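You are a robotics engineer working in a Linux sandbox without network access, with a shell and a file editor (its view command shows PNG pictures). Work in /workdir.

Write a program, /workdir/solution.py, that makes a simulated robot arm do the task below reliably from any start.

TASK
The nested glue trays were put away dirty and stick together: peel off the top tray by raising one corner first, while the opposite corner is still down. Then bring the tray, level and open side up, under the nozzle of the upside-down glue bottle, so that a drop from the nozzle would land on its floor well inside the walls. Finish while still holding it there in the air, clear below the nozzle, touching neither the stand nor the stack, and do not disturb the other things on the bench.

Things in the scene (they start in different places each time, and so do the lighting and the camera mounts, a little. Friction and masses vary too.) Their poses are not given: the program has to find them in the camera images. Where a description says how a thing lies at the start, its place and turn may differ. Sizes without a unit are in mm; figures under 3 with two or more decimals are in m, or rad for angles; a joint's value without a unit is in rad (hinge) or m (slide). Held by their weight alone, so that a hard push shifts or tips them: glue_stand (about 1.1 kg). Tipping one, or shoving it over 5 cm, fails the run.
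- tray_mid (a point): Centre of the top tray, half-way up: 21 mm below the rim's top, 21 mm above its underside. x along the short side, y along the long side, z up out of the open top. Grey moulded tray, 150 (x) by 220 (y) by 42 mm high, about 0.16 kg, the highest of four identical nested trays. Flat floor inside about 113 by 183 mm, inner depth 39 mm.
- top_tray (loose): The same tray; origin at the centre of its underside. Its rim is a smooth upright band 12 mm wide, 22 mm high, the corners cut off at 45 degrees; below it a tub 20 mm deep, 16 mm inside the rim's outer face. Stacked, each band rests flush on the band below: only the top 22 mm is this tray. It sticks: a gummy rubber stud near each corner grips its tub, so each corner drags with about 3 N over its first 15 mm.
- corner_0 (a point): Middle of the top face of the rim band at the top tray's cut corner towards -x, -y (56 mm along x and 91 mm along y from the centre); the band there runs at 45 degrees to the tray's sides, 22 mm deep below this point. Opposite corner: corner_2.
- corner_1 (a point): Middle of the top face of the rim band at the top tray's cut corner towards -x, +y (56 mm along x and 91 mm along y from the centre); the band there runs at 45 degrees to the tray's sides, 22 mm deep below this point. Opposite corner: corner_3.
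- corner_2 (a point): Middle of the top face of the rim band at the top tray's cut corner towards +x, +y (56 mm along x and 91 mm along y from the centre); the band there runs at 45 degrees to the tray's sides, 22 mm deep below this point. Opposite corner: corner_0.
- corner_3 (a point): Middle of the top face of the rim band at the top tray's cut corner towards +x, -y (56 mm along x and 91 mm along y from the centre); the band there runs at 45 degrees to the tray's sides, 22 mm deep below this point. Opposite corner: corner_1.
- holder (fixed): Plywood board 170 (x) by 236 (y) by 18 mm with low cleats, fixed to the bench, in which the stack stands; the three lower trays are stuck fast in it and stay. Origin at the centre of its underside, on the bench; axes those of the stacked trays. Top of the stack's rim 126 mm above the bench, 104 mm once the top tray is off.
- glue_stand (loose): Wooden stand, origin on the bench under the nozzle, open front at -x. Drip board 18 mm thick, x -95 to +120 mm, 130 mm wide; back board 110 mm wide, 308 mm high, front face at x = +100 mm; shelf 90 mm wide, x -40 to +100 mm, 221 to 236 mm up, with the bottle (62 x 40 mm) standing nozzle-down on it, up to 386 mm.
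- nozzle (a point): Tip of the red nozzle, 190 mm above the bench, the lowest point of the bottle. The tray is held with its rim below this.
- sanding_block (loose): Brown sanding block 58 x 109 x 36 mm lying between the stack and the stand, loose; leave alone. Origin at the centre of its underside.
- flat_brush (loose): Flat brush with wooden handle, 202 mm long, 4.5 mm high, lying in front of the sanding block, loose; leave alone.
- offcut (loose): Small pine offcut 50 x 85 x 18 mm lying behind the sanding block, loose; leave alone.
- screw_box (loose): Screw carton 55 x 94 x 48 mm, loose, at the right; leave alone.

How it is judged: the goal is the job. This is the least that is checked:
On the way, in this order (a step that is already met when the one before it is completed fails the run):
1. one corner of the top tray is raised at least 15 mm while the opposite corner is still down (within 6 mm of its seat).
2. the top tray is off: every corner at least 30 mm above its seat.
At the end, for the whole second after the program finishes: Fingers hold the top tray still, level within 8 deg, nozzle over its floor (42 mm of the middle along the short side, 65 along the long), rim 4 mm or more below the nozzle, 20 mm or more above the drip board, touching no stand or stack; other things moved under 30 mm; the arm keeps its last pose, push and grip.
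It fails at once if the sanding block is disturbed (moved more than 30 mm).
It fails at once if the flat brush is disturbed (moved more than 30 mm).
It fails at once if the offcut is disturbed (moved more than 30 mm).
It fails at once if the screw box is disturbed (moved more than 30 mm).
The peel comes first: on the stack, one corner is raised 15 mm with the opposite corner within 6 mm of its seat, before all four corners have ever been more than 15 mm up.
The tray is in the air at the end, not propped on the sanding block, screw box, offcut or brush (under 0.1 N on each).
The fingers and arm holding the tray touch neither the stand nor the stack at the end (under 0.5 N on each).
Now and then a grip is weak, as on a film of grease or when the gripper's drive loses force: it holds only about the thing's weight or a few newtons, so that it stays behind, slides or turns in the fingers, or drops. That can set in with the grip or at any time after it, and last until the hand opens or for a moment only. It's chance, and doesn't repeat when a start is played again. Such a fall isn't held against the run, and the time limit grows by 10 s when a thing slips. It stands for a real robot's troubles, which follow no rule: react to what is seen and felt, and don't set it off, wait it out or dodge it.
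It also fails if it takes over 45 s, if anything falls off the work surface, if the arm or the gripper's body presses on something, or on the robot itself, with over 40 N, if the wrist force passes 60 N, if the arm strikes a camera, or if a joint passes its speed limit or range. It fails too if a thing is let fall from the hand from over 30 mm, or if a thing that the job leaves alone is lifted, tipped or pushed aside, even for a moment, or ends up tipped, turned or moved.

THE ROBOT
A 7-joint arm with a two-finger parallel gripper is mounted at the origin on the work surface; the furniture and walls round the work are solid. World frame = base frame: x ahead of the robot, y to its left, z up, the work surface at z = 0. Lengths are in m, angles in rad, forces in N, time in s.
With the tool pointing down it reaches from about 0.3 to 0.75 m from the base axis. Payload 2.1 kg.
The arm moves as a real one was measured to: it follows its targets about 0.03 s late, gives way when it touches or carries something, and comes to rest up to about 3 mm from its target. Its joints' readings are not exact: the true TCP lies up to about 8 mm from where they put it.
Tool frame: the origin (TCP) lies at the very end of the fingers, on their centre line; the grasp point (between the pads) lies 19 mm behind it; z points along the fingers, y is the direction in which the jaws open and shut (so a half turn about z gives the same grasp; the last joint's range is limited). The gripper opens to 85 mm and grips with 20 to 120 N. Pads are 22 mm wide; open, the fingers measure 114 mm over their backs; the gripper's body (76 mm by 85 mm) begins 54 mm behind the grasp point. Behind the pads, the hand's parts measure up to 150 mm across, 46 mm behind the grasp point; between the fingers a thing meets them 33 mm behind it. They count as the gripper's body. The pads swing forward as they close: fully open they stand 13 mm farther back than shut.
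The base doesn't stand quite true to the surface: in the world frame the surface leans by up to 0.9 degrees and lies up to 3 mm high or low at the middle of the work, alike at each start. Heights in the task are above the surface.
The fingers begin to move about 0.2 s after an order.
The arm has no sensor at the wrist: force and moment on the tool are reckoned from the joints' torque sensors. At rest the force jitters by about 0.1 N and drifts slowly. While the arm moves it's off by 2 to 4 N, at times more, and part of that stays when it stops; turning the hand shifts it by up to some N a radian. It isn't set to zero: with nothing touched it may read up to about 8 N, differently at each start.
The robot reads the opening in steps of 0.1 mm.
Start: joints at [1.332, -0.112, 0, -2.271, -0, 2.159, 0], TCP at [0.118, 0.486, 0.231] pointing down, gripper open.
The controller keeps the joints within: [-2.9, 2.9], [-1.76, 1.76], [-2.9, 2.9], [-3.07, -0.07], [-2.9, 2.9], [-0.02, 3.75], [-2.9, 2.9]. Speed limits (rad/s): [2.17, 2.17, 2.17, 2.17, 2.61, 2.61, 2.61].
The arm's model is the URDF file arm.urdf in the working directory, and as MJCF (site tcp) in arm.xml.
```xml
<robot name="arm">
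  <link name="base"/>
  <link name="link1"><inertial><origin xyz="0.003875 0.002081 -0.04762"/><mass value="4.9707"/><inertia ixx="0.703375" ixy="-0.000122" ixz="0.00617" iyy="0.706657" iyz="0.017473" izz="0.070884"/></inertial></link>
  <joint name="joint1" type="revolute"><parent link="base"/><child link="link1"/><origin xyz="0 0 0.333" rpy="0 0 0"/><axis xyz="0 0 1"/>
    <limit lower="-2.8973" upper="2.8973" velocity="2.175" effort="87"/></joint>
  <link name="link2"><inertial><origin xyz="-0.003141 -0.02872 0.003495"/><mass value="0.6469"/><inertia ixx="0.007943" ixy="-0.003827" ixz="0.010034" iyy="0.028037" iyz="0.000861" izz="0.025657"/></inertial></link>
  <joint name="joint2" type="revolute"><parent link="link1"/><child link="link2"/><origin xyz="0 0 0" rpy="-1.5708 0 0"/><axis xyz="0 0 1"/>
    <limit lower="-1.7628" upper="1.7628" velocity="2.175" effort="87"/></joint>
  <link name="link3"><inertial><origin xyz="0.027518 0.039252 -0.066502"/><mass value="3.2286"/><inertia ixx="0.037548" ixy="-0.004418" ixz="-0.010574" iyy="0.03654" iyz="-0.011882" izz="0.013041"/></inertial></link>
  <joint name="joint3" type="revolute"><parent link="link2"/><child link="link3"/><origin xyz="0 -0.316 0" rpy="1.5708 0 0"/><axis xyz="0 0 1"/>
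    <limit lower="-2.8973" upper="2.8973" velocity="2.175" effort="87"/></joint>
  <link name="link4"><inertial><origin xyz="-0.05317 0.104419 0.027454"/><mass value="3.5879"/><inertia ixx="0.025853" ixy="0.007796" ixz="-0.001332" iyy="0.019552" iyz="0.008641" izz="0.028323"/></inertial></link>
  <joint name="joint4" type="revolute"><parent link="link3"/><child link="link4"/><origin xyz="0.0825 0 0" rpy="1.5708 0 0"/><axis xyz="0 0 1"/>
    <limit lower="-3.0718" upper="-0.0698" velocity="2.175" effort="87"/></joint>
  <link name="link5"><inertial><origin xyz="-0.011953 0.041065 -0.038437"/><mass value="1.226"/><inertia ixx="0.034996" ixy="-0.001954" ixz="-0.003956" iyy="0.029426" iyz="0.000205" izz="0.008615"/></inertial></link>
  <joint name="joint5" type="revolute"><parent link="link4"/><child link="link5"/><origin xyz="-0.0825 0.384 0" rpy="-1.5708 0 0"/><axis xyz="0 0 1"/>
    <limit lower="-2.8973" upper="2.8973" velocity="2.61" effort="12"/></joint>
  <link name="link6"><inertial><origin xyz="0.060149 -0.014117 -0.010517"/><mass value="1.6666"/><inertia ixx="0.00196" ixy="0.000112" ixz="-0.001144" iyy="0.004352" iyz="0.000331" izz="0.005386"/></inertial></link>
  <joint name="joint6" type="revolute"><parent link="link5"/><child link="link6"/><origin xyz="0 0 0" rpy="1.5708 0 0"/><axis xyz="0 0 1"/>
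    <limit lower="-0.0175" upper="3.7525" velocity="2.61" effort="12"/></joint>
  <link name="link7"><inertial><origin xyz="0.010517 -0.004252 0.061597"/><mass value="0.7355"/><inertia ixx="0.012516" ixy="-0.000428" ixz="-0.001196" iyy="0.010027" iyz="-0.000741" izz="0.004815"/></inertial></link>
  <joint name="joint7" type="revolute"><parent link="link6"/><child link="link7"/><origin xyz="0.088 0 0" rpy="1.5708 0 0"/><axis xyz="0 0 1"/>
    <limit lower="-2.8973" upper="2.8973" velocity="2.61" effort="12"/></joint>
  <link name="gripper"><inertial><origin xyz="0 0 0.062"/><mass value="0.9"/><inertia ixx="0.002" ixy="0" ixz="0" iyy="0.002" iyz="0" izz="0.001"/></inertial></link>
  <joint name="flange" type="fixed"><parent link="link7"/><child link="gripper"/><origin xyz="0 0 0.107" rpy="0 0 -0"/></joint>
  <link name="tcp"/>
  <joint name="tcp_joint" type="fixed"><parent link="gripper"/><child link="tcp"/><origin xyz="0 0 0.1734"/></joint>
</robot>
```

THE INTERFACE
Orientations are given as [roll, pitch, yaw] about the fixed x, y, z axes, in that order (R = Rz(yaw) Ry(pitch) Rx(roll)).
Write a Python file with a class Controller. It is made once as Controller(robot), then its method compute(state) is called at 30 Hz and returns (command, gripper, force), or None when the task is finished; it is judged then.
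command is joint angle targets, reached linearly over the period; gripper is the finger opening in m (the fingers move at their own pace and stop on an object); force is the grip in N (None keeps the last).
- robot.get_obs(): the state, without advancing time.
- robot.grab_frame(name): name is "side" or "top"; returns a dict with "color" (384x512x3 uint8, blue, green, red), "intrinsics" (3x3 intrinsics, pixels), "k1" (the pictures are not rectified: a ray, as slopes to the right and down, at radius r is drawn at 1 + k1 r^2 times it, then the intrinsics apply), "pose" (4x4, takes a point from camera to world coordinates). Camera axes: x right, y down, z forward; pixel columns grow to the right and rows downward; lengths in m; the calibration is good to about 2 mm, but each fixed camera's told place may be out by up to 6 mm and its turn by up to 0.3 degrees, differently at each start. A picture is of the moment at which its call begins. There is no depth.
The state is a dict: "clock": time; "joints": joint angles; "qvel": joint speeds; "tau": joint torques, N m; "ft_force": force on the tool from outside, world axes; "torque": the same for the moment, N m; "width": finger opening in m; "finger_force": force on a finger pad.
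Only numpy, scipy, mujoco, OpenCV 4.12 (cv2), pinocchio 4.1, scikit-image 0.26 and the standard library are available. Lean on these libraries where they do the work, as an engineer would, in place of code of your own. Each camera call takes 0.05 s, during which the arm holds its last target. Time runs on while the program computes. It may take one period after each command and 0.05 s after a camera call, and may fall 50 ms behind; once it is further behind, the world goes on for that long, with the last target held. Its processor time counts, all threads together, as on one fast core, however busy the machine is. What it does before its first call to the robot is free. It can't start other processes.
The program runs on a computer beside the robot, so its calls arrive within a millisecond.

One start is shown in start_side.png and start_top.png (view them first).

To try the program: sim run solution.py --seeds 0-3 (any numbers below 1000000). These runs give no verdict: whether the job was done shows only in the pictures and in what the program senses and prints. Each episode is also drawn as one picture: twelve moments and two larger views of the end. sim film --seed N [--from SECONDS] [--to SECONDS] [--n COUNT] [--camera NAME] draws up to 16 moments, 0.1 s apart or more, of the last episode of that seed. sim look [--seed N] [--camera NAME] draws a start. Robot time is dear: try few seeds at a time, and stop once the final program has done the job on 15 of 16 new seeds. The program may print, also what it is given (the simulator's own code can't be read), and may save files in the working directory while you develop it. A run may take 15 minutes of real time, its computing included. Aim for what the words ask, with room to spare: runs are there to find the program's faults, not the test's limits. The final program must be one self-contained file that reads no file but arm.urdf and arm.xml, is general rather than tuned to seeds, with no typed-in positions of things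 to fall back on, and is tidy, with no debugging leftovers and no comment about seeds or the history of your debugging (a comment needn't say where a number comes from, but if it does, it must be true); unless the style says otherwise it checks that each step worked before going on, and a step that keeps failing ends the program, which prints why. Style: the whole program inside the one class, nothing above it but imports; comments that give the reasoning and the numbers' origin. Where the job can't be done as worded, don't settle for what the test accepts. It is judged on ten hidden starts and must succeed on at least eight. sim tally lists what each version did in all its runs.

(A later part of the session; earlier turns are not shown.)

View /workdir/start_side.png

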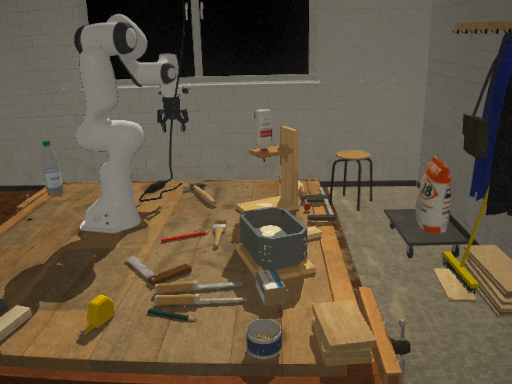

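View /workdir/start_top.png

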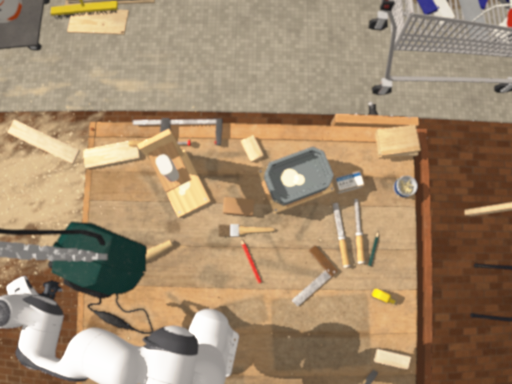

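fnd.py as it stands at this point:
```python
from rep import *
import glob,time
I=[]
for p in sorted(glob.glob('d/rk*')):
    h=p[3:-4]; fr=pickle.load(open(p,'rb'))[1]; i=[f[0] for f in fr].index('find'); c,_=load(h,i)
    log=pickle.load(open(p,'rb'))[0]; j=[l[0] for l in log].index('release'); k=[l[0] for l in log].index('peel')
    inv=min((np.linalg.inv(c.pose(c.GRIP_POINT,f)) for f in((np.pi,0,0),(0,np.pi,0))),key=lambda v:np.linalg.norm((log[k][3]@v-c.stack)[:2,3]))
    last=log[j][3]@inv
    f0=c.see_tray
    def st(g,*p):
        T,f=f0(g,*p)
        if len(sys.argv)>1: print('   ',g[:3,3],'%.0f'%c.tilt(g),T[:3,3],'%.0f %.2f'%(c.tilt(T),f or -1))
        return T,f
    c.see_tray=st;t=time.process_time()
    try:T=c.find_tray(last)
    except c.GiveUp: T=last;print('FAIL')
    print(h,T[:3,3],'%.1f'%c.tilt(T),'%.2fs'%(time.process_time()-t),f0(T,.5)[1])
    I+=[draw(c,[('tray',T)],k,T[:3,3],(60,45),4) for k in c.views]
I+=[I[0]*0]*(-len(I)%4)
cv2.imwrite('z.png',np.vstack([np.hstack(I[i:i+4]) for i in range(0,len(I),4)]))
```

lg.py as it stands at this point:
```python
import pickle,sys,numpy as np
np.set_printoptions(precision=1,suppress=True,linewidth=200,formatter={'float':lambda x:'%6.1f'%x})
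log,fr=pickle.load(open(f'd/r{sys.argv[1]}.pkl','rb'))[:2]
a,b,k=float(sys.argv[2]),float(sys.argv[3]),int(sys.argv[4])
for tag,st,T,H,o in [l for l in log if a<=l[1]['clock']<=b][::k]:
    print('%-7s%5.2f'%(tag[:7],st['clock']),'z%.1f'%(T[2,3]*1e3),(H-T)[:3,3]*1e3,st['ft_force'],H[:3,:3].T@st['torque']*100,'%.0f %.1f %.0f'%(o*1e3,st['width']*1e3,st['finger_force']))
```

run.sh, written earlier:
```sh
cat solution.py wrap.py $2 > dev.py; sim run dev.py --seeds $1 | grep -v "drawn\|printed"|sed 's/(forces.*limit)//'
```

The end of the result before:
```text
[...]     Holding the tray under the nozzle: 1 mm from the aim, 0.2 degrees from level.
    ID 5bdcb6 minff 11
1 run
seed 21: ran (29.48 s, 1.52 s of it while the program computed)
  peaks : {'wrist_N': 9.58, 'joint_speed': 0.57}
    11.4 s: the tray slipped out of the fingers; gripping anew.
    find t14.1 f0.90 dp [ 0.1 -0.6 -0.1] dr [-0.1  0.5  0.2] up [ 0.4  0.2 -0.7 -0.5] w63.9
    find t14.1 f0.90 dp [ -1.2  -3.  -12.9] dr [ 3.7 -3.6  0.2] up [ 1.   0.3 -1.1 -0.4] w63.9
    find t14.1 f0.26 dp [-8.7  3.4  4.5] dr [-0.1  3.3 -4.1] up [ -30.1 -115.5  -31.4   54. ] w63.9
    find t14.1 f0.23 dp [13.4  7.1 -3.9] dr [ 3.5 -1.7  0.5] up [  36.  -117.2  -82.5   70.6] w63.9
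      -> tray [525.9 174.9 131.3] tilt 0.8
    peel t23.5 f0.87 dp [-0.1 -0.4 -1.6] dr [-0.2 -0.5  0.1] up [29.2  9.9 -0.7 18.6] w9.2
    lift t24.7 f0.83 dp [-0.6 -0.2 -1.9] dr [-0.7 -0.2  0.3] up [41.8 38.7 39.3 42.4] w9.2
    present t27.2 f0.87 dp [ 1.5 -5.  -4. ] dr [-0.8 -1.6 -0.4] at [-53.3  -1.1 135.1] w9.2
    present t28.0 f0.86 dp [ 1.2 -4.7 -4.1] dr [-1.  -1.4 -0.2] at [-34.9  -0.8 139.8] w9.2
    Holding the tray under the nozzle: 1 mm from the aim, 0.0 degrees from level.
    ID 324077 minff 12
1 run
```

```bash
cd /workdir; sed -n '1,90p;330,860p' solution.py | head -c 29000; awk 'length>105' solution.py | wc -l; wc -l solution.py
```

```text
import cv2
import mujoco
import numpy as np
from scipy.interpolate import PchipInterpolator
from scipy.ndimage import maximum_filter
from scipy.optimize import differential_evolution, least_squares
from scipy.spatial.transform import Rotation


class Controller:
    """Peels the top tray off the stack and holds it under the glue nozzle.

    Stack and stand are found by fitting their edges to both pictures. The fingers feel
    for the tray's floor and band, grip the band, tip the tray about one corner, lift it
    and carry it to the stand. Each stage is checked by sight and feel; after a slip the
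    tray is put down or looked for, and gripped anew.

    The job is written as generators that yield one command per control period.
    """

    DT = 1 / 30

    # Sizes from the task sheet. A tray's frame here has its origin at the centre
    # of the rim's top; the stack's frame is that of the top tray on its seat.
    SEAT_Z = 0.126
    BAND = 0.012
    BAND_DEPTH = 0.022
    FLOOR_DEPTH = 0.039
    TRAY_HEIGHT = 0.042
    BOTTLE_Z = 0.386
    CORNERS = np.array([(-0.056, -0.091, 0), (-0.056, 0.091, 0), (0.056, 0.091, 0), (0.056, -0.091, 0)])

    # The tray is held by the middle of a short side, which is called its -y end. There its
    # weight does not twist it between the pads, and the hand stays well in front of the shelf.
    # The tips go 17 mm down the 22 mm band: above the inner ledge and the next tray's band.
    GRIP_POINT = np.array([0, -0.104, -0.017])
    GRIP_FORCE = 100
    # 26 mm to spare on each side of the band, for camera and arm errors of up to 8 mm each.
    STRADDLE = 0.064
    # At that opening the tips stand this far behind the TCP (measured by touching the
    # tray's floor with the fingers so opened, and with them shut to the band's width).
    TIP_SETBACK = 0.0063
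    # Twice the 4 N by which the force reading is off while the arm moves.
    TOUCH_FORCE = 8
    # Rim height for leaving the stack: 44 mm above the seat, where the task asks for 30.
    LIFT_Z = 0.170
    # The rim's centre at the end, in the stand's frame: 26 mm of air to the back board,
    # 50 mm to the nozzle, and the drop lands 55 mm from each of the three nearest walls.
    GOAL = np.array([-0.036, 0, 0.140])
    # The least share of its edges by which the loose tray counts as seen. In deep shade
    # the inner edges vanish, and a correct fit was measured to find only half.
    TRAY_SEEN = 0.33
    # The tucked hand's distance from the base axis and its bearing, where it hides
    # nothing of the work from either camera.
    TUCK, TUCK_BEARING = 0.27, 0.5
    # Joint 1 goes no farther left during the work, as the cable reel's lead hangs at 1.1 rad.
    LEAD_BEARING = 0.75

    class GiveUp(Exception):
        """The job cannot go on; the message says why."""

    class Retry(Exception):
        """This grip failed, but a new one may work; the message says why."""

    def __init__(self, robot):
        cv2.setNumThreads(1)
        self.robot = robot
        self.build_scene()
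        self.pixel_shift = {"side": np.zeros(2), "top": np.zeros(2)}
        self.views, self.first_views, self.tray_tint = {}, {}, {}
        self.stack = self.stand = self.lookout = None
        # Where the arm's readings put a thing, less where the cameras put it.
        self.arm_offset = np.zeros(3)
        self.state = self.target = self.joints = None
        self.trim = np.zeros(7)
        self.opening, self.force = self.STRADDLE, self.GRIP_FORCE
        # The TCP's pose in the tray's frame while the tray is held, else None.
        self.hold = None
        self.steps = self.job()

    def compute(self, state):
        self.state = state
        try:
            return next(self.steps, None)
        except self.GiveUp as reason:
            print(f"Giving up: {reason}.")
            return None

    # ------------------------------------------------------------------ geometry

        """
        def misses(name, T):
            return np.concatenate([
                np.sum((self.project(camera, self.apply(T, local)) - found) * normals, 1)
                for camera, (local, found, normals, _) in zip(self.views, matches[name])])

        def cost(x):
            r = np.concatenate([weights[name] * misses(name, T)
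                                for name, T in arrange(x * scale).items()])
            # Misses over half a pixel count for less, as they may be wrong pairs.
            return np.r_[r / (1 + (r / 0.5) ** 2) ** 0.25, x * prior]

        x = np.zeros(len(scale))
        for reach in reaches:
            poses = arrange(x * scale)
            for name, T in poses.items():
                self.put(name, T)
            if "stack" in poses:
                self.put("tray", poses["stack"])
            self.forward(self.state["joints"])
            matches = {name: [self.match_edges(name, T, camera, reach) for camera in self.views]
                       for name, T in poses.items()}
            weights = {name: np.concatenate([m[3] for m in matches[name]]) for name in poses}
            x = least_squares(cost, x, max_nfev=6).x
        poses = arrange(x * scale)
        hits = {name: (np.abs(misses(name, T)) < 1) & (weights[name] > 0) for name, T in poses.items()}
        return poses, {name: hit.mean() if len(hit) >= 60 else None for name, hit in hits.items()}

    def find_stack(self):
        """The stack is the grey octagon on the wood."""
        cell, half = 0.005, 28
        warmth, grid = self.plan_view(self.views["top"]["warmth"], self.SEAT_Z, cell)
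        trials = []
        for yaw in np.radians(np.arange(-90, 90, 5)):
            turn = self.pose(rotvec=(0, 0, yaw))[:2, :2]
            corners = np.round(self.octagon(0) @ turn.T / cell + half).astype(np.int32)
            template = np.ones((2 * half + 1,) * 2, np.float32)
            cv2.fillConvexPoly(template, corners[:, ::-1].copy(), 0)
            _, score, _, (j, i) = cv2.minMaxLoc(
                cv2.matchTemplate(warmth, template, cv2.TM_CCOEFF_NORMED))
            trials.append((score, self.pose(grid[i + half, j + half], (0, 0, yaw))))
        T = max(trials, key=lambda trial: trial[0])[1]
        # The trays' colour in this light; a low percentile, as the stand may hide much of them.
        inner = self.apply(T, self.edges["stack"][0] * (0.8, 0.8, 1))
        for camera, view in self.views.items():
            self.tray_tint[camera] = np.percentile(
                self.sample(view["warmth"], self.project(camera, inner)[None]), 25)
        return T

    def find_stand(self):
        """Look for the bottle (white from above, red label from the side), then for the turn."""
        cell, view = 0.004, self.views["top"]
        white = view["color"][..., 0] * np.exp(-2 * np.maximum(view["warmth"], 0))
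        white, grid = self.plan_view(white, self.BOTTLE_Z, cell)
        # Difference of Gaussians sized for the bottle's 62 x 40 mm end.
        spot = (cv2.GaussianBlur(white, (0, 0), 0.012 / cell)
                - cv2.GaussianBlur(white, (0, 0), 0.030 / cell))
        peaks = (spot == maximum_filter(spot, 11)) & (spot >= 0.2 * spot.max())
        axes = grid[peaks][:, None] - np.linspace(0.02, 0.13, 30)[:, None] * (0, 0, 1)
        color = self.sample(self.views["side"]["color"], self.project("side", axes)) + 4
        # red * blue / green^2 is near 1 on wood and on grey, and over 2 on the label.
        red = np.sort(color[..., 2] * color[..., 0] / color[..., 1] ** 2, 1)[:, -6:].mean(1)
        likely = np.argsort(-spot[peaks] * np.minimum(red, 2) ** 2)[:3]

        def edge_share(T):
            self.put("stand", T)
            self.forward(self.state["joints"])
            weights = [self.match_edges("stand", T, camera, 3)[3] for camera in self.views]
            return sum(w.sum() / (len(w) + 1) for w in weights)

        def refined(T):
            poses, _ = self.fit(lambda p: {"stand": T @ self.pose((*p[:2], 0), (0, 0, p[2]))},
                                np.array([0.003, 0.003, 0.03]), 0.1, (5, 4, 3))
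            return poses["stand"]

        # The open front can only be reached if it faces the robot's half of the bench.
        trials = [self.pose((x, y, 0), (0, 0, np.arctan2(y, x) + turn))
                  for x, y, _ in grid[peaks][likely] for turn in np.radians(np.arange(-88, 89, 8))]
        return max(map(refined, sorted(trials, key=edge_share)[-5:]), key=edge_share)

    def survey(self):
        """Find stack and stand, and bring the two cameras into agreement on them."""
        self.look()
        self.first_views = dict(self.views)
        stack = self.find_stack()
        self.put("stack", stack)
        self.put("tray", stack)
        stand = self.find_stand()

        def arrange(p):
            # The cameras' told poses are out by up to 6 mm and 0.3 degrees: a shift of a
            # few pixels. The bench leans, so each thing may also stand a little high or low.
            self.pixel_shift = {"side": p[8:10], "top": p[10:12]}
            return {"stack": stack @ self.pose(p[0:3], (0, 0, p[3])),
                    "stand": stand @ self.pose(p[4:7], (0, 0, p[7]))}

        poses, found = self.fit(arrange, np.array([0.003, 0.003, 0.003, 0.03] * 2 + [1] * 4),
                                np.array([0, 0, 3, 0] * 2 + [2] * 4), (5, 4, 3, 2, 1.5))
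        for name, T in poses.items():
            # Correct fits were measured to find 80 % or more of the edges.
            if (found[name] or 0) < 0.55:
                raise self.GiveUp(f"the {name} is not recognised in the pictures")
            self.put(name, T)
        self.stack, self.stand = poses["stack"], poses["stand"]

    def see_tray(self, guess, prior):
        """The tray's pose near `guess` in the last pictures, and the share of its edges found."""
        poses, found = self.fit(lambda p: {"tray": guess @ self.pose(p[:3], p[3:])},
                                np.array([0.003] * 3 + [0.03] * 3), prior, (5, 4, 3, 2, 1.5))
        return poses["tray"], found["tray"]

    def outline(self, camera, points):
        return cv2.convexHull(np.round(self.project(camera, points)).astype(np.int32))

    def tray_evidence(self, camera):
        """Per pixel: 1 where wood has turned grey, -1 where no tray can be, 0 where one may be."""
        # Wood is warmer than the trays by 0.4 or more.
        grey, was_grey = (cv2.medianBlur(views[camera]["warmth"], 3) < self.tray_tint[camera] + 0.25
                          for views in (self.views, self.first_views))
        new = cv2.morphologyEx(np.uint8(grey & ~was_grey), cv2.MORPH_OPEN, np.ones((3, 3)))
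        # Closing fills in the dried glue on the tray's floor.
        empty = 1 - cv2.morphologyEx(np.uint8(grey), cv2.MORPH_CLOSE, np.ones((13, 1)))
        for part in self.stand_uprights:
            cv2.fillConvexPoly(empty, self.outline(camera, self.apply(self.stand, part)), 0)
        evidence = new.astype(np.float32) - empty
        # The arm is grey too, and has moved: blank out its parts' boxes, made 10 mm larger.
        self.forward(self.state["joints"])
        cube = self.prism(self.rectangle(-1, 1, 1), -1, 1)
        for geom in self.arm_geoms:
            box = cube * (self.model.geom_aabb[geom, 3:] + 0.01)
            box = box @ self.data.geom_xmat[geom].reshape(3, 3).T + self.data.geom_xpos[geom]
            cv2.fillConvexPoly(evidence, self.outline(camera, box), 0)
        return evidence

    def find_tray(self, last):
        """Find the tray after it has left the hand, however it lies; `last` is where it left it."""
        self.look()
        evidence = {camera: self.tray_evidence(camera) for camera in self.views}

        def support(T):
            total, corners = 0, self.apply(T, self.tray_corners)
            for camera, image in evidence.items():
                hull = np.clip(self.outline(camera, corners), 0, np.int32(image.shape[::-1]) - 1)
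                x, y, w, h = cv2.boundingRect(hull)
                mask = cv2.fillConvexPoly(np.zeros((h, w), np.float32), hull - np.int32([x, y]), 1)
                total += np.sum(mask * image[y:y + h, x:x + w])
            return total

        def lying(p):
            return self.pose(p[:3], (p[3], p[4], 0)) @ self.pose(rotvec=(0, 0, p[5]))

        # Search all six freedoms for the outline that best covers the new grey.
        x, y = last[:2, 3]
        bounds = [(x - 0.2, x + 0.2), (y - 0.2, y + 0.2), (0.03, self.LIFT_Z), (-0.9, 0.9), (-0.9, 0.9)]
        guesses = [self.stack, last] + [
            lying(differential_evolution(lambda p: -support(lying(p)), bounds + [(yaw - 1, yaw + 1)],
                                         popsize=7, maxiter=45, polish=False, seed=0).x)
            for yaw in (self.yaw(last), self.yaw(last) + np.pi / 2)]
        sightings = []
        for guess in guesses:
            T, found = self.see_tray(guess, 0.5)
            # A pose sunk into the stack is the second tray, not ours.
            offset = T[:3, 3] - self.stack[:3, 3]
            if (found or 0) > self.TRAY_SEEN and (np.hypot(*offset[:2]) > 0.05 or offset[2] > -0.010):
                # A tray covers about 4000 pixels of the two pictures.
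                sightings.append((found + support(T) / 4000, T))
        if not sightings:
            raise self.GiveUp("the tray is nowhere to be seen lying open side up")
        return max(sightings, key=lambda sighting: sighting[0])[1]

    # -------------------------------------------------------------------- motion

    def inverse(self, T, joints):
        """Newton steps from `joints`; joint 3 stays put, which keeps the elbow up."""
        joints, used, J = joints.copy(), [0, 1, 3, 4, 5, 6], np.zeros((6, 7))
        for _ in range(12):
            now = self.forward(joints)
            error = np.r_[T[:3, 3] - now[:3, 3], self.turn(now, T)]
            if np.abs(error).max() < 2e-5:
                low, high = self.model.jnt_range.T
                return joints if np.all((joints > low + 0.03) & (joints < high - 0.03)) else None
            mujoco.mj_comPos(self.model, self.data)
            mujoco.mj_jacSite(self.model, self.data, J[:3], J[3:], 0)
            joints[used] += np.clip(np.linalg.solve(J[:, used], error), -0.5, 0.5)
        return None

    def reach(self, T, joints):
        joints = self.inverse(T, joints)
        if joints is None:
            raise self.GiveUp("the hand would have to go out of reach")
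        return joints

    @staticmethod
    def turn(A, B):
        """The rotation vector, in world axes, that turns pose A into pose B."""
        return Rotation.from_matrix(B[:3, :3] @ A[:3, :3].T).as_rotvec()

    def hand(self):
        return self.forward(self.state["joints"])

    def line(self, A, B):
        turn = self.turn(A, B)

        def path(s):
            T = self.pose(rotvec=s * turn) @ A
            T[:3, 3] = (1 - s) * A[:3, 3] + s * B[:3, 3]
            return T
        return path

    def swing(self, A, B, dip, lead):
        """A path round the base that changes height late.

        Half-way it is drawn in by the share `dip` of the way to the tuck, and its turning
        is ahead by the share `lead`.
        """
        turn = self.turn(A, B)
        a, b = (np.array([np.hypot(*T[:2, 3]), np.arctan2(T[1, 3], T[0, 3])]) for T in (A, B))

        def path(s):
            radius, bearing = (1 - s) * a + s * b
            radius -= dip * np.sin(np.pi * s) * max(radius - self.TUCK, 0)
            T = self.pose(rotvec=(s + lead * np.sin(np.pi * s)) * turn) @ A
            T[:3, 3] = (radius * np.cos(bearing), radius * np.sin(bearing),
                        A[2, 3] + s ** 4 * (B[2, 3] - A[2, 3]))
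            return T
        return path

    def clearance(self, path, joints, tray_in_hand=None, count=25):
        """A path's least gap to stand, stack and bench (-1 if out of reach), and its end joints."""
        model = self.model
        stand = np.flatnonzero(model.geom_bodyid == model.body("stand").id)
        # Gaps over the bench and the stack count double: heights are known far better than places.
        fixed = {model.geom("bench").id: 2, model.geom("stack").id: 2, **dict.fromkeys(stand, 1)}
        moving = [*self.arm_geoms] + ([] if tray_in_hand is None else [model.geom("tray").id])
        gap = 0.05
        for s in np.linspace(0, 1, count):
            joints = self.inverse(path(s), joints)
            if joints is None or joints[0] > self.LEAD_BEARING:
                return -1, None
            if tray_in_hand is not None:
                self.put("tray", path(s) @ tray_in_hand)
                self.forward(joints)
            # On parallel faces the distance query can fail, and then says exactly zero.
            gap = min(gap, *(worth * mujoco.mj_geomDistance(model, self.data, a, b, 0.05, None) or gap
                             for a in moving for b, worth in fixed.items()))
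        return gap, joints

    def route(self, A, B, joints, tray_in_hand=None):
        """The most direct swing that is no tighter than its own ends: (gap, path, end joints)."""
        best = (-1, None, None)
        for dip in (0, 0.25, 0.5, 0.75, 1):
            for lead in (0,) if tray_in_hand is None else (0, -0.25, 0.25):
                path = self.swing(A, B, dip, lead)
                gap, end = self.clearance(path, joints, tray_in_hand)
                if gap > best[0]:
                    best = (gap, path, end)
                    if gap + 0.002 > min(self.clearance(lambda s: T, q, tray_in_hand, 1)[0]
                                         for T, q in ((A, joints), (B, end))):
                        return best
        return best

    def step(self, T=None):
        """One control period, with the TCP ordered to T, feeling whether the tray is still held."""
        if T is not None:
            self.target, self.joints = T, self.reach(T, self.joints)
        yield self.joints + self.trim, self.opening, self.force
        if self.hold is not None:
            # The gripped band reads 9.4 mm; a tray that tips out wedges the jaws apart.
            if self.state["width"] < 0.005:
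                raise self.Retry("the tray slipped out of the fingers")
            if self.state["width"] > 0.016:
                raise self.Retry("the tray is askew in the fingers")

    def wait(self, seconds):
        """Hold still; returns the mean force on the tool over the last 0.1 s."""
        forces = []
        for _ in range(round(seconds / self.DT)):
            yield from self.step()
            forces.append(self.state["ft_force"])
        return np.mean(forces[-3:], axis=0)

    def follow(self, path, speed):
        """Run a path with a smooth start and stop, at a mean of at most `speed` m/s."""
        knots = np.linspace(0, 1, 21)
        poses, joints = np.array([path(s) for s in knots]), [self.joints]
        for T in poses[1:]:
            joints.append(self.reach(T, joints[-1]))
        # The cosine profile peaks at 1.57 times its mean: 0.8 rad/s makes 1.3, of 2.17 allowed.
        lengths = np.linalg.norm(np.diff(poses[:, :3, 3], axis=0), axis=1)
        spans = np.maximum(lengths / speed, np.linalg.norm(np.diff(joints, axis=0), axis=1) / 0.8)
        times = np.r_[0, np.cumsum(np.maximum(spans, 0.3 / len(spans)))]
        progress = PchipInterpolator(times / times[-1], knots)
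        zero = self.state["ft_force"]
        for phase in np.linspace(0, np.pi, int(times[-1] / self.DT) + 2)[1:]:
            yield from self.step(path(float(progress((1 - np.cos(phase)) / 2))))
            # Four studs and the tray's weight come to 14 N; the rest allows for the reading's error.
            if np.linalg.norm(self.state["ft_force"] - zero) > 28:
                if self.hold is None:
                    raise self.GiveUp("the arm has run into something")
                raise self.Retry("the tray is caught on something")

    def move(self, T, speed):
        yield from self.follow(self.line(self.target, T), speed)

    def settle(self):
        """The arm stops up to 3 mm short; trim the orders until the readings agree."""
        for _ in range(12):
            yield from self.step()
            self.trim = np.clip(self.trim + 0.25 * (self.joints - self.state["joints"]), -0.01, 0.01)

    def probe(self, T, speed=0.025):
        """Creep straight to T, stopping early on meeting resistance. Returns whether it did."""
        travel = T[:3, 3] - self.target[:3, 3]
        length = max(np.linalg.norm(travel), 0.005)
        path = self.line(self.target, T)
        zero = yield from self.wait(0.2)
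        for s in np.linspace(0, 1, int(length / speed / self.DT) + 2)[1:]:
            yield from self.step(path(s))
            if (zero - self.state["ft_force"]) @ travel / length > self.TOUCH_FORCE:
                return True
        return False

    def travel(self, T, speed):
        """Swing to T by a clear route."""
        load = None if self.hold is None else np.linalg.inv(self.hold)
        gap, path, _ = self.route(self.target, T, self.joints, load)
        if gap < 0.003:
            raise self.GiveUp("there is no clear way past the stand and the stack")
        yield from self.follow(path, speed)

    # ----------------------------------------------------------------------- job

    def job(self):
        self.joints, self.target = np.array(self.state["joints"]), self.hand()
        self.survey()
        yield from self.leave_start()
        tray, blocked = self.stack, []
        for tries_left in (3, 2, 1, 0):
            try:
                yield from self.grip(tray, blocked)
                tray = self.held()
                if self.seat_under(tray) is not None and self.raised(tray).min() < 0.010:
                    yield from self.peel()
                yield from self.lift()
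                yield from self.present()
                return
            except self.Retry as reason:
                if not tries_left:
                    raise self.GiveUp(f"four grips failed, the last because {reason}")
                print(f"{self.state['clock']:.1f} s: {reason}; gripping anew.")
            tray = yield from self.release(tray)
            yield from self.travel(self.lookout, 0.35)
            tray = self.find_tray(tray)

    def leave_start(self):
        """Swing away, tuck in, and come round to the front close to the base.

        The cable reel's lead hangs between the start pose and the work. Triangulated from
        the two cameras it runs 0.38 m from the base axis; the tucked wrist reaches 0.34 m.
        The twist turns the knob on the wrist's side away from it.
        """
        start = self.target
        first = np.arctan2(start[1, 3], start[0, 3])
        polar = PchipInterpolator([0, 0.18, 0.40, 0.60, 1], [
            (np.hypot(*start[:2, 3]), first, 0), (0.46, first + 0.29, -0.2), (0.34, first + 0.29, -0.5),
            (self.TUCK, first, -0.6), (self.TUCK, self.TUCK_BEARING, -0.6)])

        def path(s):
            radius, bearing, twist = polar(s)
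            T = self.pose(rotvec=(0, 0, bearing - first + twist)) @ start
            T[:2, 3] = radius * np.cos(bearing), radius * np.sin(bearing)
            return T
        yield from self.follow(path, 0.35)
        self.lookout = self.target

    def goal(self, short=0):
        """The tray under the nozzle, its long side pointing at the back board."""
        return self.stand @ self.pose(self.GOAL - (short, 0, 0), (0, 0, -np.pi / 2))

    def held(self):
        """Where the tray is if it has not moved in the fingers."""
        return self.hand() @ np.linalg.inv(self.hold)

    def seat_under(self, tray):
        """The seat, turned the tray's way round, if the tray is in or squarely over it."""
        for seat in (self.stack, self.stack @ self.pose(rotvec=(0, 0, np.pi))):
            apart = self.apply(tray, self.CORNERS) - self.apply(seat, self.CORNERS)
            if np.abs(apart[:, :2]).max() < 0.012:
                return seat
        return None

    def raised(self, tray):
        """Each corner's height above the seat."""
        return self.apply(tray, self.CORNERS)[:, 2] - self.stack[2, 3]

    def lifted(self, tray):
        """Level above where the tray lies: over the stack's top, or lower if by the nozzle."""
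        by_nozzle = np.linalg.norm(tray[:2, 3] - self.stand[:2, 3]) < 0.13
        height = self.goal()[2, 3] if by_nozzle else self.stack[2, 3] + self.LIFT_Z - self.SEAT_Z
        return self.pose((*tray[:2, 3], height), (0, 0, self.yaw(tray)))

    def choose_grip(self, tray, blocked):
        """Of two ends and two turns of the hand, take the roomiest for fetching and carrying.

        Returns the tray's pose with that end at -y, the hold, and the path to 45 mm above it.
        """
        options = []
        for end in (0, np.pi):
            turned = tray @ self.pose(rotvec=(0, 0, end))
            for flip in ((np.pi, 0, 0), (0, np.pi, 0)):
                hold = self.pose(self.GRIP_POINT, flip)
                hover = turned @ self.pose((0, 0, 0.045)) @ hold
                fetch, path, joints = self.route(self.target, hover, self.joints)
                if fetch < 0.010:
                    continue
                descend, _ = self.clearance(self.line(hover, turned @ hold), joints, count=4)
                carry, _, last = self.route(self.lifted(turned) @ hold, self.goal() @ hold,
                                            joints, np.linalg.inv(hold))
                if min(descend + 0.010, carry) < 0.003:
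                    continue
                # Room counts up to what is ample; then the higher end and the least turning.
                turning = np.abs(joints - self.joints).max() + np.abs(last - joints).max()
                merit = min(fetch, 0.04) + 2 * min(carry, 0.02) + 0.2 * hover[2, 3] - 0.002 * turning
                merit -= sum(np.linalg.norm(spot - hover[:2, 3]) < 0.05 for spot in blocked)
                options.append((merit, turned, hold, path))
        if not options:
            raise self.GiveUp("neither short side of the tray can be reached safely")
        return max(options, key=lambda option: option[0])[1:]

    def grip(self, tray, blocked):
        """Straddle the band, find it by touch and grip it. Bad spots are added to `blocked`."""
        seated = self.seat_under(tray) is not None and np.abs(self.raised(tray)).max() < 0.005
        tray, hold, path = self.choose_grip(self.stack if seated else tray, blocked)

        def at(y, z):
            return tray @ self.pose((0, y, z)) @ hold

        def offset():
            return self.apply(np.linalg.inv(tray), self.hand()[:3, 3]) - self.GRIP_POINT

        def refuse(reason):
            blocked.append(self.target[:2, 3])
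            return self.Retry(reason)

        yield from self.follow(path, 0.35)
        y = z = 0
        if seated:
            # The height must be right to 2 mm: take it from the floor, with the inner finger.
            floor = -self.FLOOR_DEPTH - self.GRIP_POINT[2] - self.TIP_SETBACK
            if (yield from self.probe(at(0, floor + 0.018), 0.06)):
                raise refuse("a finger was stopped above the tray's floor")
            if not (yield from self.probe(at(0, floor - 0.015))):
                raise refuse("the tray's floor was not felt")
            z = offset()[2] - floor
            yield from self.move(at(0, z), 0.06)
        elif (yield from self.probe(at(0, 0), 0.04)):
            # A loose tray would rock under a touch, so the cameras' height has to do.
            raise refuse("something is in the fingers' way")
        yield from self.settle()

        # Close slowly with the arm at rest, where the force reading is good to 0.1 N. The first
        # pad to touch tells how far off centre the band is; a loose tray just slides.
        zero = yield from self.wait(0.2)
        self.force = 20
        for self.opening in np.arange(self.STRADDLE, 0.004, -0.04 * self.DT):
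            yield from self.step()
            push = (self.state["ft_force"] - zero) @ tray[:3, 1]
            if abs(push) > 2.5:
                y = offset()[1] + np.sign(push) * (self.state["width"] - self.BAND) / 2
                yield from self.move(at(y, z), 0.04)
                break
        self.opening, self.force = 0, self.GRIP_FORCE
        yield from self.wait(0.4 + self.state["width"] / 0.1)
        if not 0.007 < self.state["width"] < 0.0135:
            raise refuse("the fingers did not close on the band")

        if seated:
            # From here on the cameras speak in the arm's own, slightly wrong, coordinates.
            shift = self.pose(tray[:3, :3] @ (0, y, z))
            self.arm_offset += shift[:3, 3]
            self.stack, self.stand = shift @ self.stack, shift @ self.stand
            self.put("stack", self.stack)
            self.put("stand", self.stand)
        self.hold = hold
        self.check_squeeze()

    def check_squeeze(self):
        if self.state["finger_force"] < self.GRIP_FORCE / 2:
            raise self.Retry("the grip is weak")

    def inspect(self):
        "0
895 solution.py
```

```bash
cd /workdir; python3 - <<'E'
s=open('solution.py').read()
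def R(a,b):
    global s
    assert s.count(a)==1,a; s=s.replace(a,b)
R('''            yield from self.travel(self.lookout, 0.35)
''','''            # Get out of the cameras' way, leaving the last joint as it is.
            yield from self.travel(self.forward(np.r_[tucked[:6], self.joints[6]]), 0.35)
''')
R("        self.lookout = self.target\n","")
R("self.stack = self.stand = self.lookout = None","self.stack = self.stand = None")
R("        tray, blocked = self.stack, []","        tucked, tray, blocked = self.joints, self.stack, []")
R("is near 1 on wood and on grey, and over 2 on the label","is near 1 on wood and on grey, and far higher on the label")
R("popsize=7, maxiter=45, polish=False, seed=0","popsize=7, maxiter=45, polish=False, rng=0")
open('solution.py','w').write(s)
E
OMP_NUM_THREADS=1 python3 fnd.py; sim run solution.py --seeds 100-107 | grep -v "printed"|sed 's/(forces.*limit)//'
```

```text
k31225b [ 0.416 -0.091  0.058] 6.1 0.53s 0.9314285714285714
k377a2b [0.487 0.087 0.15 ] 1.4 0.60s 0.9126984126984127
k6095aa [ 0.453 -0.201  0.071] 16.3 0.49s 0.8224719101123595
seed 100: ran (19.06 s, 0.89 s of it while the program computed)
  peaks : {'wrist_N': 7.55, 'joint_speed': 0.57}
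    Holding the tray under the nozzle: 0 mm from the aim, 0.3 degrees from level.
seed 101: ran (17.55 s, 0.58 s of it while the program computed)
  peaks : {'wrist_N': 6.02, 'joint_speed': 0.57}
    Holding the tray under the nozzle: 1 mm from the aim, 0.0 degrees from level.
seed 102: ran (32.02 s, 1.76 s of it while the program computed)
  peaks : {'wrist_N': 9.67, 'joint_speed': 0.57}
    11.8 s: the grip is weak; gripping anew.
    Holding the tray under the nozzle: 2 mm from the aim, 0.1 degrees from level.
seed 103: stopped at 45.00 s: out of time (45.0 s, 2.61 s of it while the program computed)
  peaks : {'wrist_N': 11.62, 'joint_speed': 0.57}
    8.2 s: a finger was stopped above the tray's floor; gripping anew.
    22.3 s: the grip is weak; gripping anew.
seed 104: ran (17.57 s, 0.77 s of it while the program computed)
  peaks : {'wrist_N': 7.02, 'joint_speed': 0.57}
    Holding the tray under the nozzle: 0 mm from the aim, 0.1 degrees from level.
seed 105: ran (19.97 s, 0.81 s of it while the program computed)
  peaks : {'wrist_N': 7.56, 'joint_speed': 0.57}
    Holding the tray under the nozzle: 0 mm from the aim, 0.1 degrees from level.
seed 106: ran (21.46 s, 0.96 s of it while the program computed)
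  peaks : {'wrist_N': 9.6, 'joint_speed': 0.57}
    Holding the tray under the nozzle: 2 mm from the aim, 0.3 degrees from level.
seed 107: ran (20.62 s, 0.95 s of it while the program computed)
  peaks : {'wrist_N': 8.56, 'joint_speed': 0.57}
    Holding the tray under the nozzle: 1 mm from the aim, 0.1 degrees from level.
seed 100 drawn, picture: /workdir/pics/film_55_100.png
seed 101 drawn, picture: /workdir/pics/film_55_101.png
seed 102 drawn, picture: /workdir/pics/film_55_102.png
seed 103 drawn, picture: /workdir/pics/film_55_103.png
seed 104 drawn, picture: /workdir/pics/film_55_104.png
seed 105 drawn, picture: /workdir/pics/film_55_105.png
seed 106 drawn, picture: /workdir/pics/film_55_106.png
seed 107 drawn, picture: /workdir/pics/film_55_107.png
8 run
```

View /workdir/pics/film_55_103.png

```bash
cd /workdir; sh run.sh 103 | tee o; h=$(grep ID o | awk '{print $2}'); python3 lg.py $h 6.9 8.8 1
python3 - <<'E'
import pickle,glob,numpy as np
np.set_printoptions(precision=1,suppress=True)
for p in glob.glob('d/r??????.pkl'):
    fr=pickle.load(open(p,'rb'))[1]; print(p[3:9],1e3*(fr[-1][1]['top']['pose']-fr[0][1]['top']['pose'])[:3,3],end='; ')
E
```

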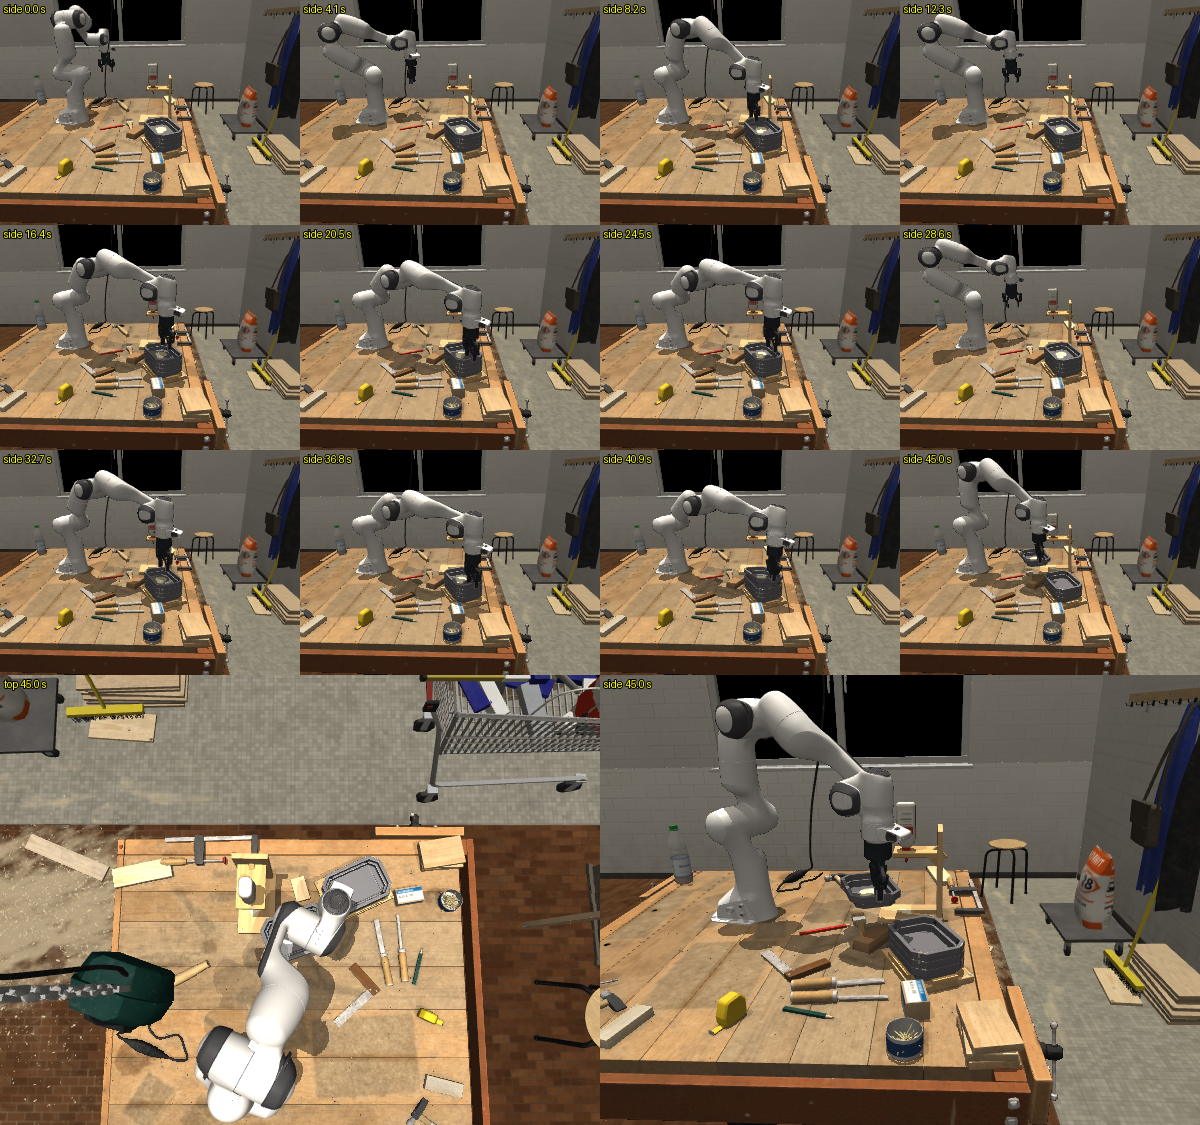

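```text
seed 103: ran (33.72 s, 1.93 s of it while the program computed)
  peaks : {'wrist_N': 11.64, 'joint_speed': 0.57}
    8.2 s: a finger was stopped above the tray's floor; gripping anew.
    find t12.3 f0.94 dp [ 0.3 -0.2  0. ] dr [ 0.1  0.1 -0.1] up [-0.   0.2  0.1 -0.2] w64.1
    find t12.3 f0.94 dp [ 0.3 -0.2  0. ] dr [ 0.1  0.1 -0.1] up [-0.   0.2  0.1 -0.2] w64.1
    find t12.3 f0.27 dp [ -0.4 -10.7  -5.4] dr [-0.5 -1.1 -1.6] up [  37.8  -95.7 -135.    -1.5] w64.1
    find t12.3 f0.31 dp [-5.8  2.7 -5.3] dr [ 1.5  2.2 -0.3] up [-142.7   -3.3   36.8 -102.6] w64.1
      -> tray [ 585.4 -344.4  126.8] tilt 0.1
    peel t24.1 f0.70 dp [-0.5  0.3  1. ] dr [ 0.1 -0.  -0.1] up [31.4 13.5  2.2 20.1] w9.5
    lift t25.3 f0.87 dp [-0.7 -1.1  1.1] dr [ 0.4  0.2 -0. ] up [43.7 44.9 44.7 43.5] w9.5
    present t31.7 f0.91 dp [ 1.6 -0.6 -2.8] dr [-1.3 -0.6 -0.1] at [-48.2  -1.7 137.4] w9.0
    present t32.3 f0.92 dp [ 1.4 -0.4 -3.3] dr [-1.3 -0.7  0. ] at [-35.8  -0.2 138.8] w9.0
    Holding the tray under the nozzle: 1 mm from the aim, 0.3 degrees from level.
    ID b56cad minff 8
1 run
grip    6.92 z156.1 [  -3.2    2.7   -0.3] [  -0.1   -1.9    2.3] [ -67.0   -9.7   24.9] 64 64.1 0
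grip    6.95 z155.7 [  -2.8    2.3   -0.4] [  -0.2   -2.0    2.2] [ -64.4   -9.4   24.4] 64 64.1 0
grip    6.98 z155.3 [  -2.4    1.9   -0.5] [   0.1   -2.0    2.0] [ -62.8   -5.3   21.4] 64 64.1 0
grip    7.02 z155.1 [  -2.0    1.5   -0.6] [   0.2   -2.1    2.6] [ -72.7   -5.9   24.3] 64 64.1 0
grip    7.05 z154.9 [  -1.6    1.0   -0.7] [   0.4   -2.3    2.4] [ -80.6   -2.8   24.6] 64 64.1 0
grip    7.08 z154.8 [  -1.2    0.6   -0.8] [   0.4   -1.7    2.4] [ -72.1    1.3   18.6] 64 64.1 0
grip    7.12 z154.8 [  -0.9    0.2   -0.9] [   0.0   -1.7    2.9] [ -73.4    2.0   18.0] 64 64.1 0
grip    7.15 z154.8 [  -0.6   -0.1   -1.0] [   0.4   -1.8    2.9] [ -78.5    6.4   17.2] 64 64.1 0
grip    7.18 z154.8 [  -0.5   -0.2   -0.9] [   0.3   -1.7    3.0] [ -76.3    6.8   15.8] 64 64.1 0
grip    7.22 z154.8 [  -0.5   -0.1   -0.9] [   0.1   -1.4    3.2] [ -71.0    6.1   15.1] 64 64.1 0
grip    7.25 z154.8 [  -0.4   -0.1   -0.9] [   0.1   -1.4    2.8] [ -68.3    3.4   15.2] 64 64.1 0
grip    7.28 z154.8 [  -0.4   -0.0   -0.9] [   0.2   -1.5    3.1] [ -71.5    4.9   16.5] 64 64.1 0
grip    7.32 z154.8 [  -0.4    0.0   -0.9] [   0.3   -1.4    3.0] [ -70.1    6.3   15.2] 64 64.1 0
grip    7.35 z152.8 [  -0.4    0.0    1.0] [   0.3   -1.6    3.0] [ -70.3    6.9   15.2] 64 64.1 0
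grip    7.38 z150.8 [  -0.5    0.0    2.9] [   0.3   -1.3    3.4] [ -70.9    8.2   14.1] 64 64.1 0
grip    7.42 z148.8 [  -0.6    0.1    4.5] [   0.4   -1.4    4.0] [ -72.9   10.4   13.7] 64 64.1 0
grip    7.45 z146.9 [  -0.9    0.2    5.4] [   0.8   -1.5    4.2] [ -80.5   16.9   10.1] 64 64.1 0
grip    7.48 z144.9 [  -1.3    0.4    5.7] [   0.1   -1.5    4.2] [ -75.2    9.6   14.6] 64 64.1 0
grip    7.52 z142.9 [  -1.5    0.5    5.4] [   0.4   -1.0    4.0] [ -70.9   16.7    7.5] 64 64.1 0
grip    7.55 z140.9 [  -1.4    0.5    4.7] [   0.6   -1.3    3.9] [ -85.7   17.4   11.0] 64 64.1 0
grip    7.58 z139.0 [  -1.2    0.4    4.0] [   0.4   -1.7    2.4] [ -69.8    7.9   13.2] 64 64.1 0
grip    7.62 z137.0 [  -1.1    0.3    3.2] [   0.6   -1.0    2.6] [ -65.5   18.9    5.1] 64 64.1 0
grip    7.65 z135.0 [  -1.0    0.3    2.7] [   0.8   -1.2    2.2] [ -63.6   14.4    7.7] 64 64.1 0
grip    7.68 z133.0 [  -0.9    0.2    2.5] [   0.2   -1.7    1.7] [ -64.0    1.4   16.4] 64 64.1 0
grip    7.72 z131.1 [  -0.9    0.2    2.6] [   0.6   -1.5    1.3] [ -57.1    2.8   12.9] 64 64.1 0
grip    7.75 z129.1 [  -0.9    0.3    2.9] [   0.6   -1.7    1.7] [ -63.4    2.3   14.9] 64 64.1 0
grip    7.78 z127.1 [  -1.0    0.3    3.3] [   0.7   -1.9    1.9] [ -63.2    3.7   15.2] 64 64.1 0
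grip    7.82 z125.1 [  -1.0    0.3    3.7] [   0.3   -1.6    1.8] [ -53.7   -1.0   15.3] 64 64.1 0
grip    7.85 z123.2 [  -1.0    0.3    4.0] [   0.1   -1.2    1.6] [ -42.0   -6.3   15.5] 64 64.1 0
grip    7.88 z121.2 [  -1.1    0.3    4.1] [   0.3   -0.9    1.7] [ -42.1    3.7    8.0] 64 64.1 0
grip    7.92 z119.2 [  -1.1    0.3    4.1] [   0.3   -1.4    2.0] [ -56.6    0.6   14.2] 64 64.1 0
grip    7.95 z117.2 [  -1.1    0.3    3.9] [   0.7   -1.7    1.7] [ -61.0    4.3   13.2] 64 64.1 0
grip    7.98 z115.3 [  -1.1    0.3    3.8] [   0.6   -2.3    1.4] [ -70.7   -0.3   20.0] 64 64.1 0
grip    8.02 z113.3 [  -1.1    0.3    3.6] [   0.5   -2.9    1.6] [ -77.1   -6.0   25.8] 64 64.1 0
grip    8.05 z111.3 [  -1.1    0.3    3.4] [   0.5   -2.9    2.5] [ -90.7   -5.1   29.9] 64 64.1 0
grip    8.08 z109.3 [  -1.0    0.3    3.4] [   0.3   -2.9    2.7] [ -94.6   -0.5   28.9] 64 64.1 0
grip    8.12 z107.4 [  -1.0    0.3    3.4] [   0.2   -3.1    3.0] [ -98.5   -6.4   33.5] 64 64.1 0
grip    8.15 z105.4 [  -1.0    0.3    3.4] [   0.5   -2.6    3.2] [ -97.4    3.5   25.9] 64 64.1 0
grip    8.18 z103.4 [  -1.0    0.3    3.5] [  -0.6   -2.4    4.9] [ -91.3  -12.4   30.6] 64 64.1 1
release 8.22 z103.4 [  -0.6    0.0    2.9] [  -6.8    2.2   17.8] [  75.9 -131.9   46.1] 64 64.1 8
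release 8.25 z103.4 [  -0.9    0.3    3.2] [  -1.7   -1.8    7.1] [ -67.4  -39.5   31.2] 64 64.1 2
release 8.28 z103.4 [  -0.9    0.3    3.2] [  -2.2   -1.9    9.9] [ -64.0  -55.9   35.7] 64 64.1 4
release 8.32 z103.4 [  -0.9    0.2    3.1] [  -2.5   -0.8    9.9] [ -34.0  -50.6   34.8] 64 64.1 3
release 8.35 z103.4 [  -0.9    0.2    3.1] [  -2.6   -1.1   10.2] [ -44.0  -58.3   35.6] 64 64.1 4
release 8.38 z103.4 [  -0.9    0.2    3.1] [  -2.6   -1.1   10.1] [ -43.1  -57.6   36.5] 64 64.1 4
release 8.42 z103.4 [  -0.9    0.2    3.1] [  -2.7   -1.1   10.1] [ -41.4  -56.7   36.3] 64 64.1 4
release 8.45 z103.4 [  -0.9    0.2    3.1] [  -2.7   -0.9   10.0] [ -40.5  -58.3   36.6] 64 64.1 4
release 8.48 z103.4 [  -0.9    0.2    3.1] [  -2.8   -1.0   10.4] [ -39.1  -56.7   36.4] 64 64.1 4
release 8.52 z103.4 [  -0.9    0.2    3.1] [  -2.7   -1.0   10.2] [ -40.7  -58.7   36.6] 64 64.1 4
release 8.55 z103.4 [  -0.9    0.3    3.1] [  -2.8   -1.0   10.2] [ -39.7  -57.4   36.5] 64 64.1 4
release 8.58 z103.4 [  -0.9    0.2    3.1] [  -2.8   -1.0   10.3] [ -40.1  -58.3   36.0] 64 64.1 4
release 8.62 z103.4 [  -0.9    0.2    3.1] [  -2.7   -1.1   10.1] [ -40.5  -58.7   37.1] 64 64.1 4
release 8.65 z103.4 [  -0.9    0.2    3.1] [  -2.6   -0.9   10.0] [ -40.2  -57.9   36.9] 64 64.1 4
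release 8.68 z103.4 [  -0.9    0.3    3.1] [  -2.7   -0.9   10.0] [ -39.7  -59.5   37.1] 64 64.1 4
release 8.72 z104.1 [  -0.9    0.3    2.5] [  -3.0   -1.1   10.1] [ -38.9  -59.0   37.0] 64 64.1 4
release 8.75 z106.1 [  -0.9    0.3    0.5] [  -2.6   -1.1   10.2] [ -39.4  -58.2   37.0] 64 64.1 4
release 8.78 z109.3 [  -0.8    0.2   -2.6] [  -2.2   -1.1    6.9] [ -41.4  -46.5   35.1] 64 64.1 2
6095aa [ 0.3 -5.   5.8]; bc0757 [-0.5 -5.7  5. ]; 377a2b [1.8 4.1 6. ]; 5bdcb6 [0.  0.  5.6]; e6b341 [-0.4 -8.7  5.5]; 1dd1f2 [0. 0. 0.]; 31225b [-5.4 -9.8  6.6]; d01bbf [-1.6 -7.4  4.6]; f6ab39 [ 1.2 -7.3  5.1]; ba099d [-2.3 -6.7  5.2]; c0a6b7 [-2.1 -7.   4. ]; 99869e [  4.3 -10.4   6.8]; b56cad [  8.5 -18.2   5.5]; 42abf7 [0.  0.  5.5]; 324077 [-1.7 -3.2  5.3]; b71b12 [-5.3 -9.   6.5]; 745a49 [0. 0. 5.]; 2b1fae [0. 0. 5.]; e11386 [0.  0.  5.8]; 9f6e29 [ 1.4 -8.   5.4]; 5ef321 [ 5.9 -9.6  7. ]; ae16c3 [0.  0.  5.1]; f0df60 [  2.5 -10.3   5.2];
```

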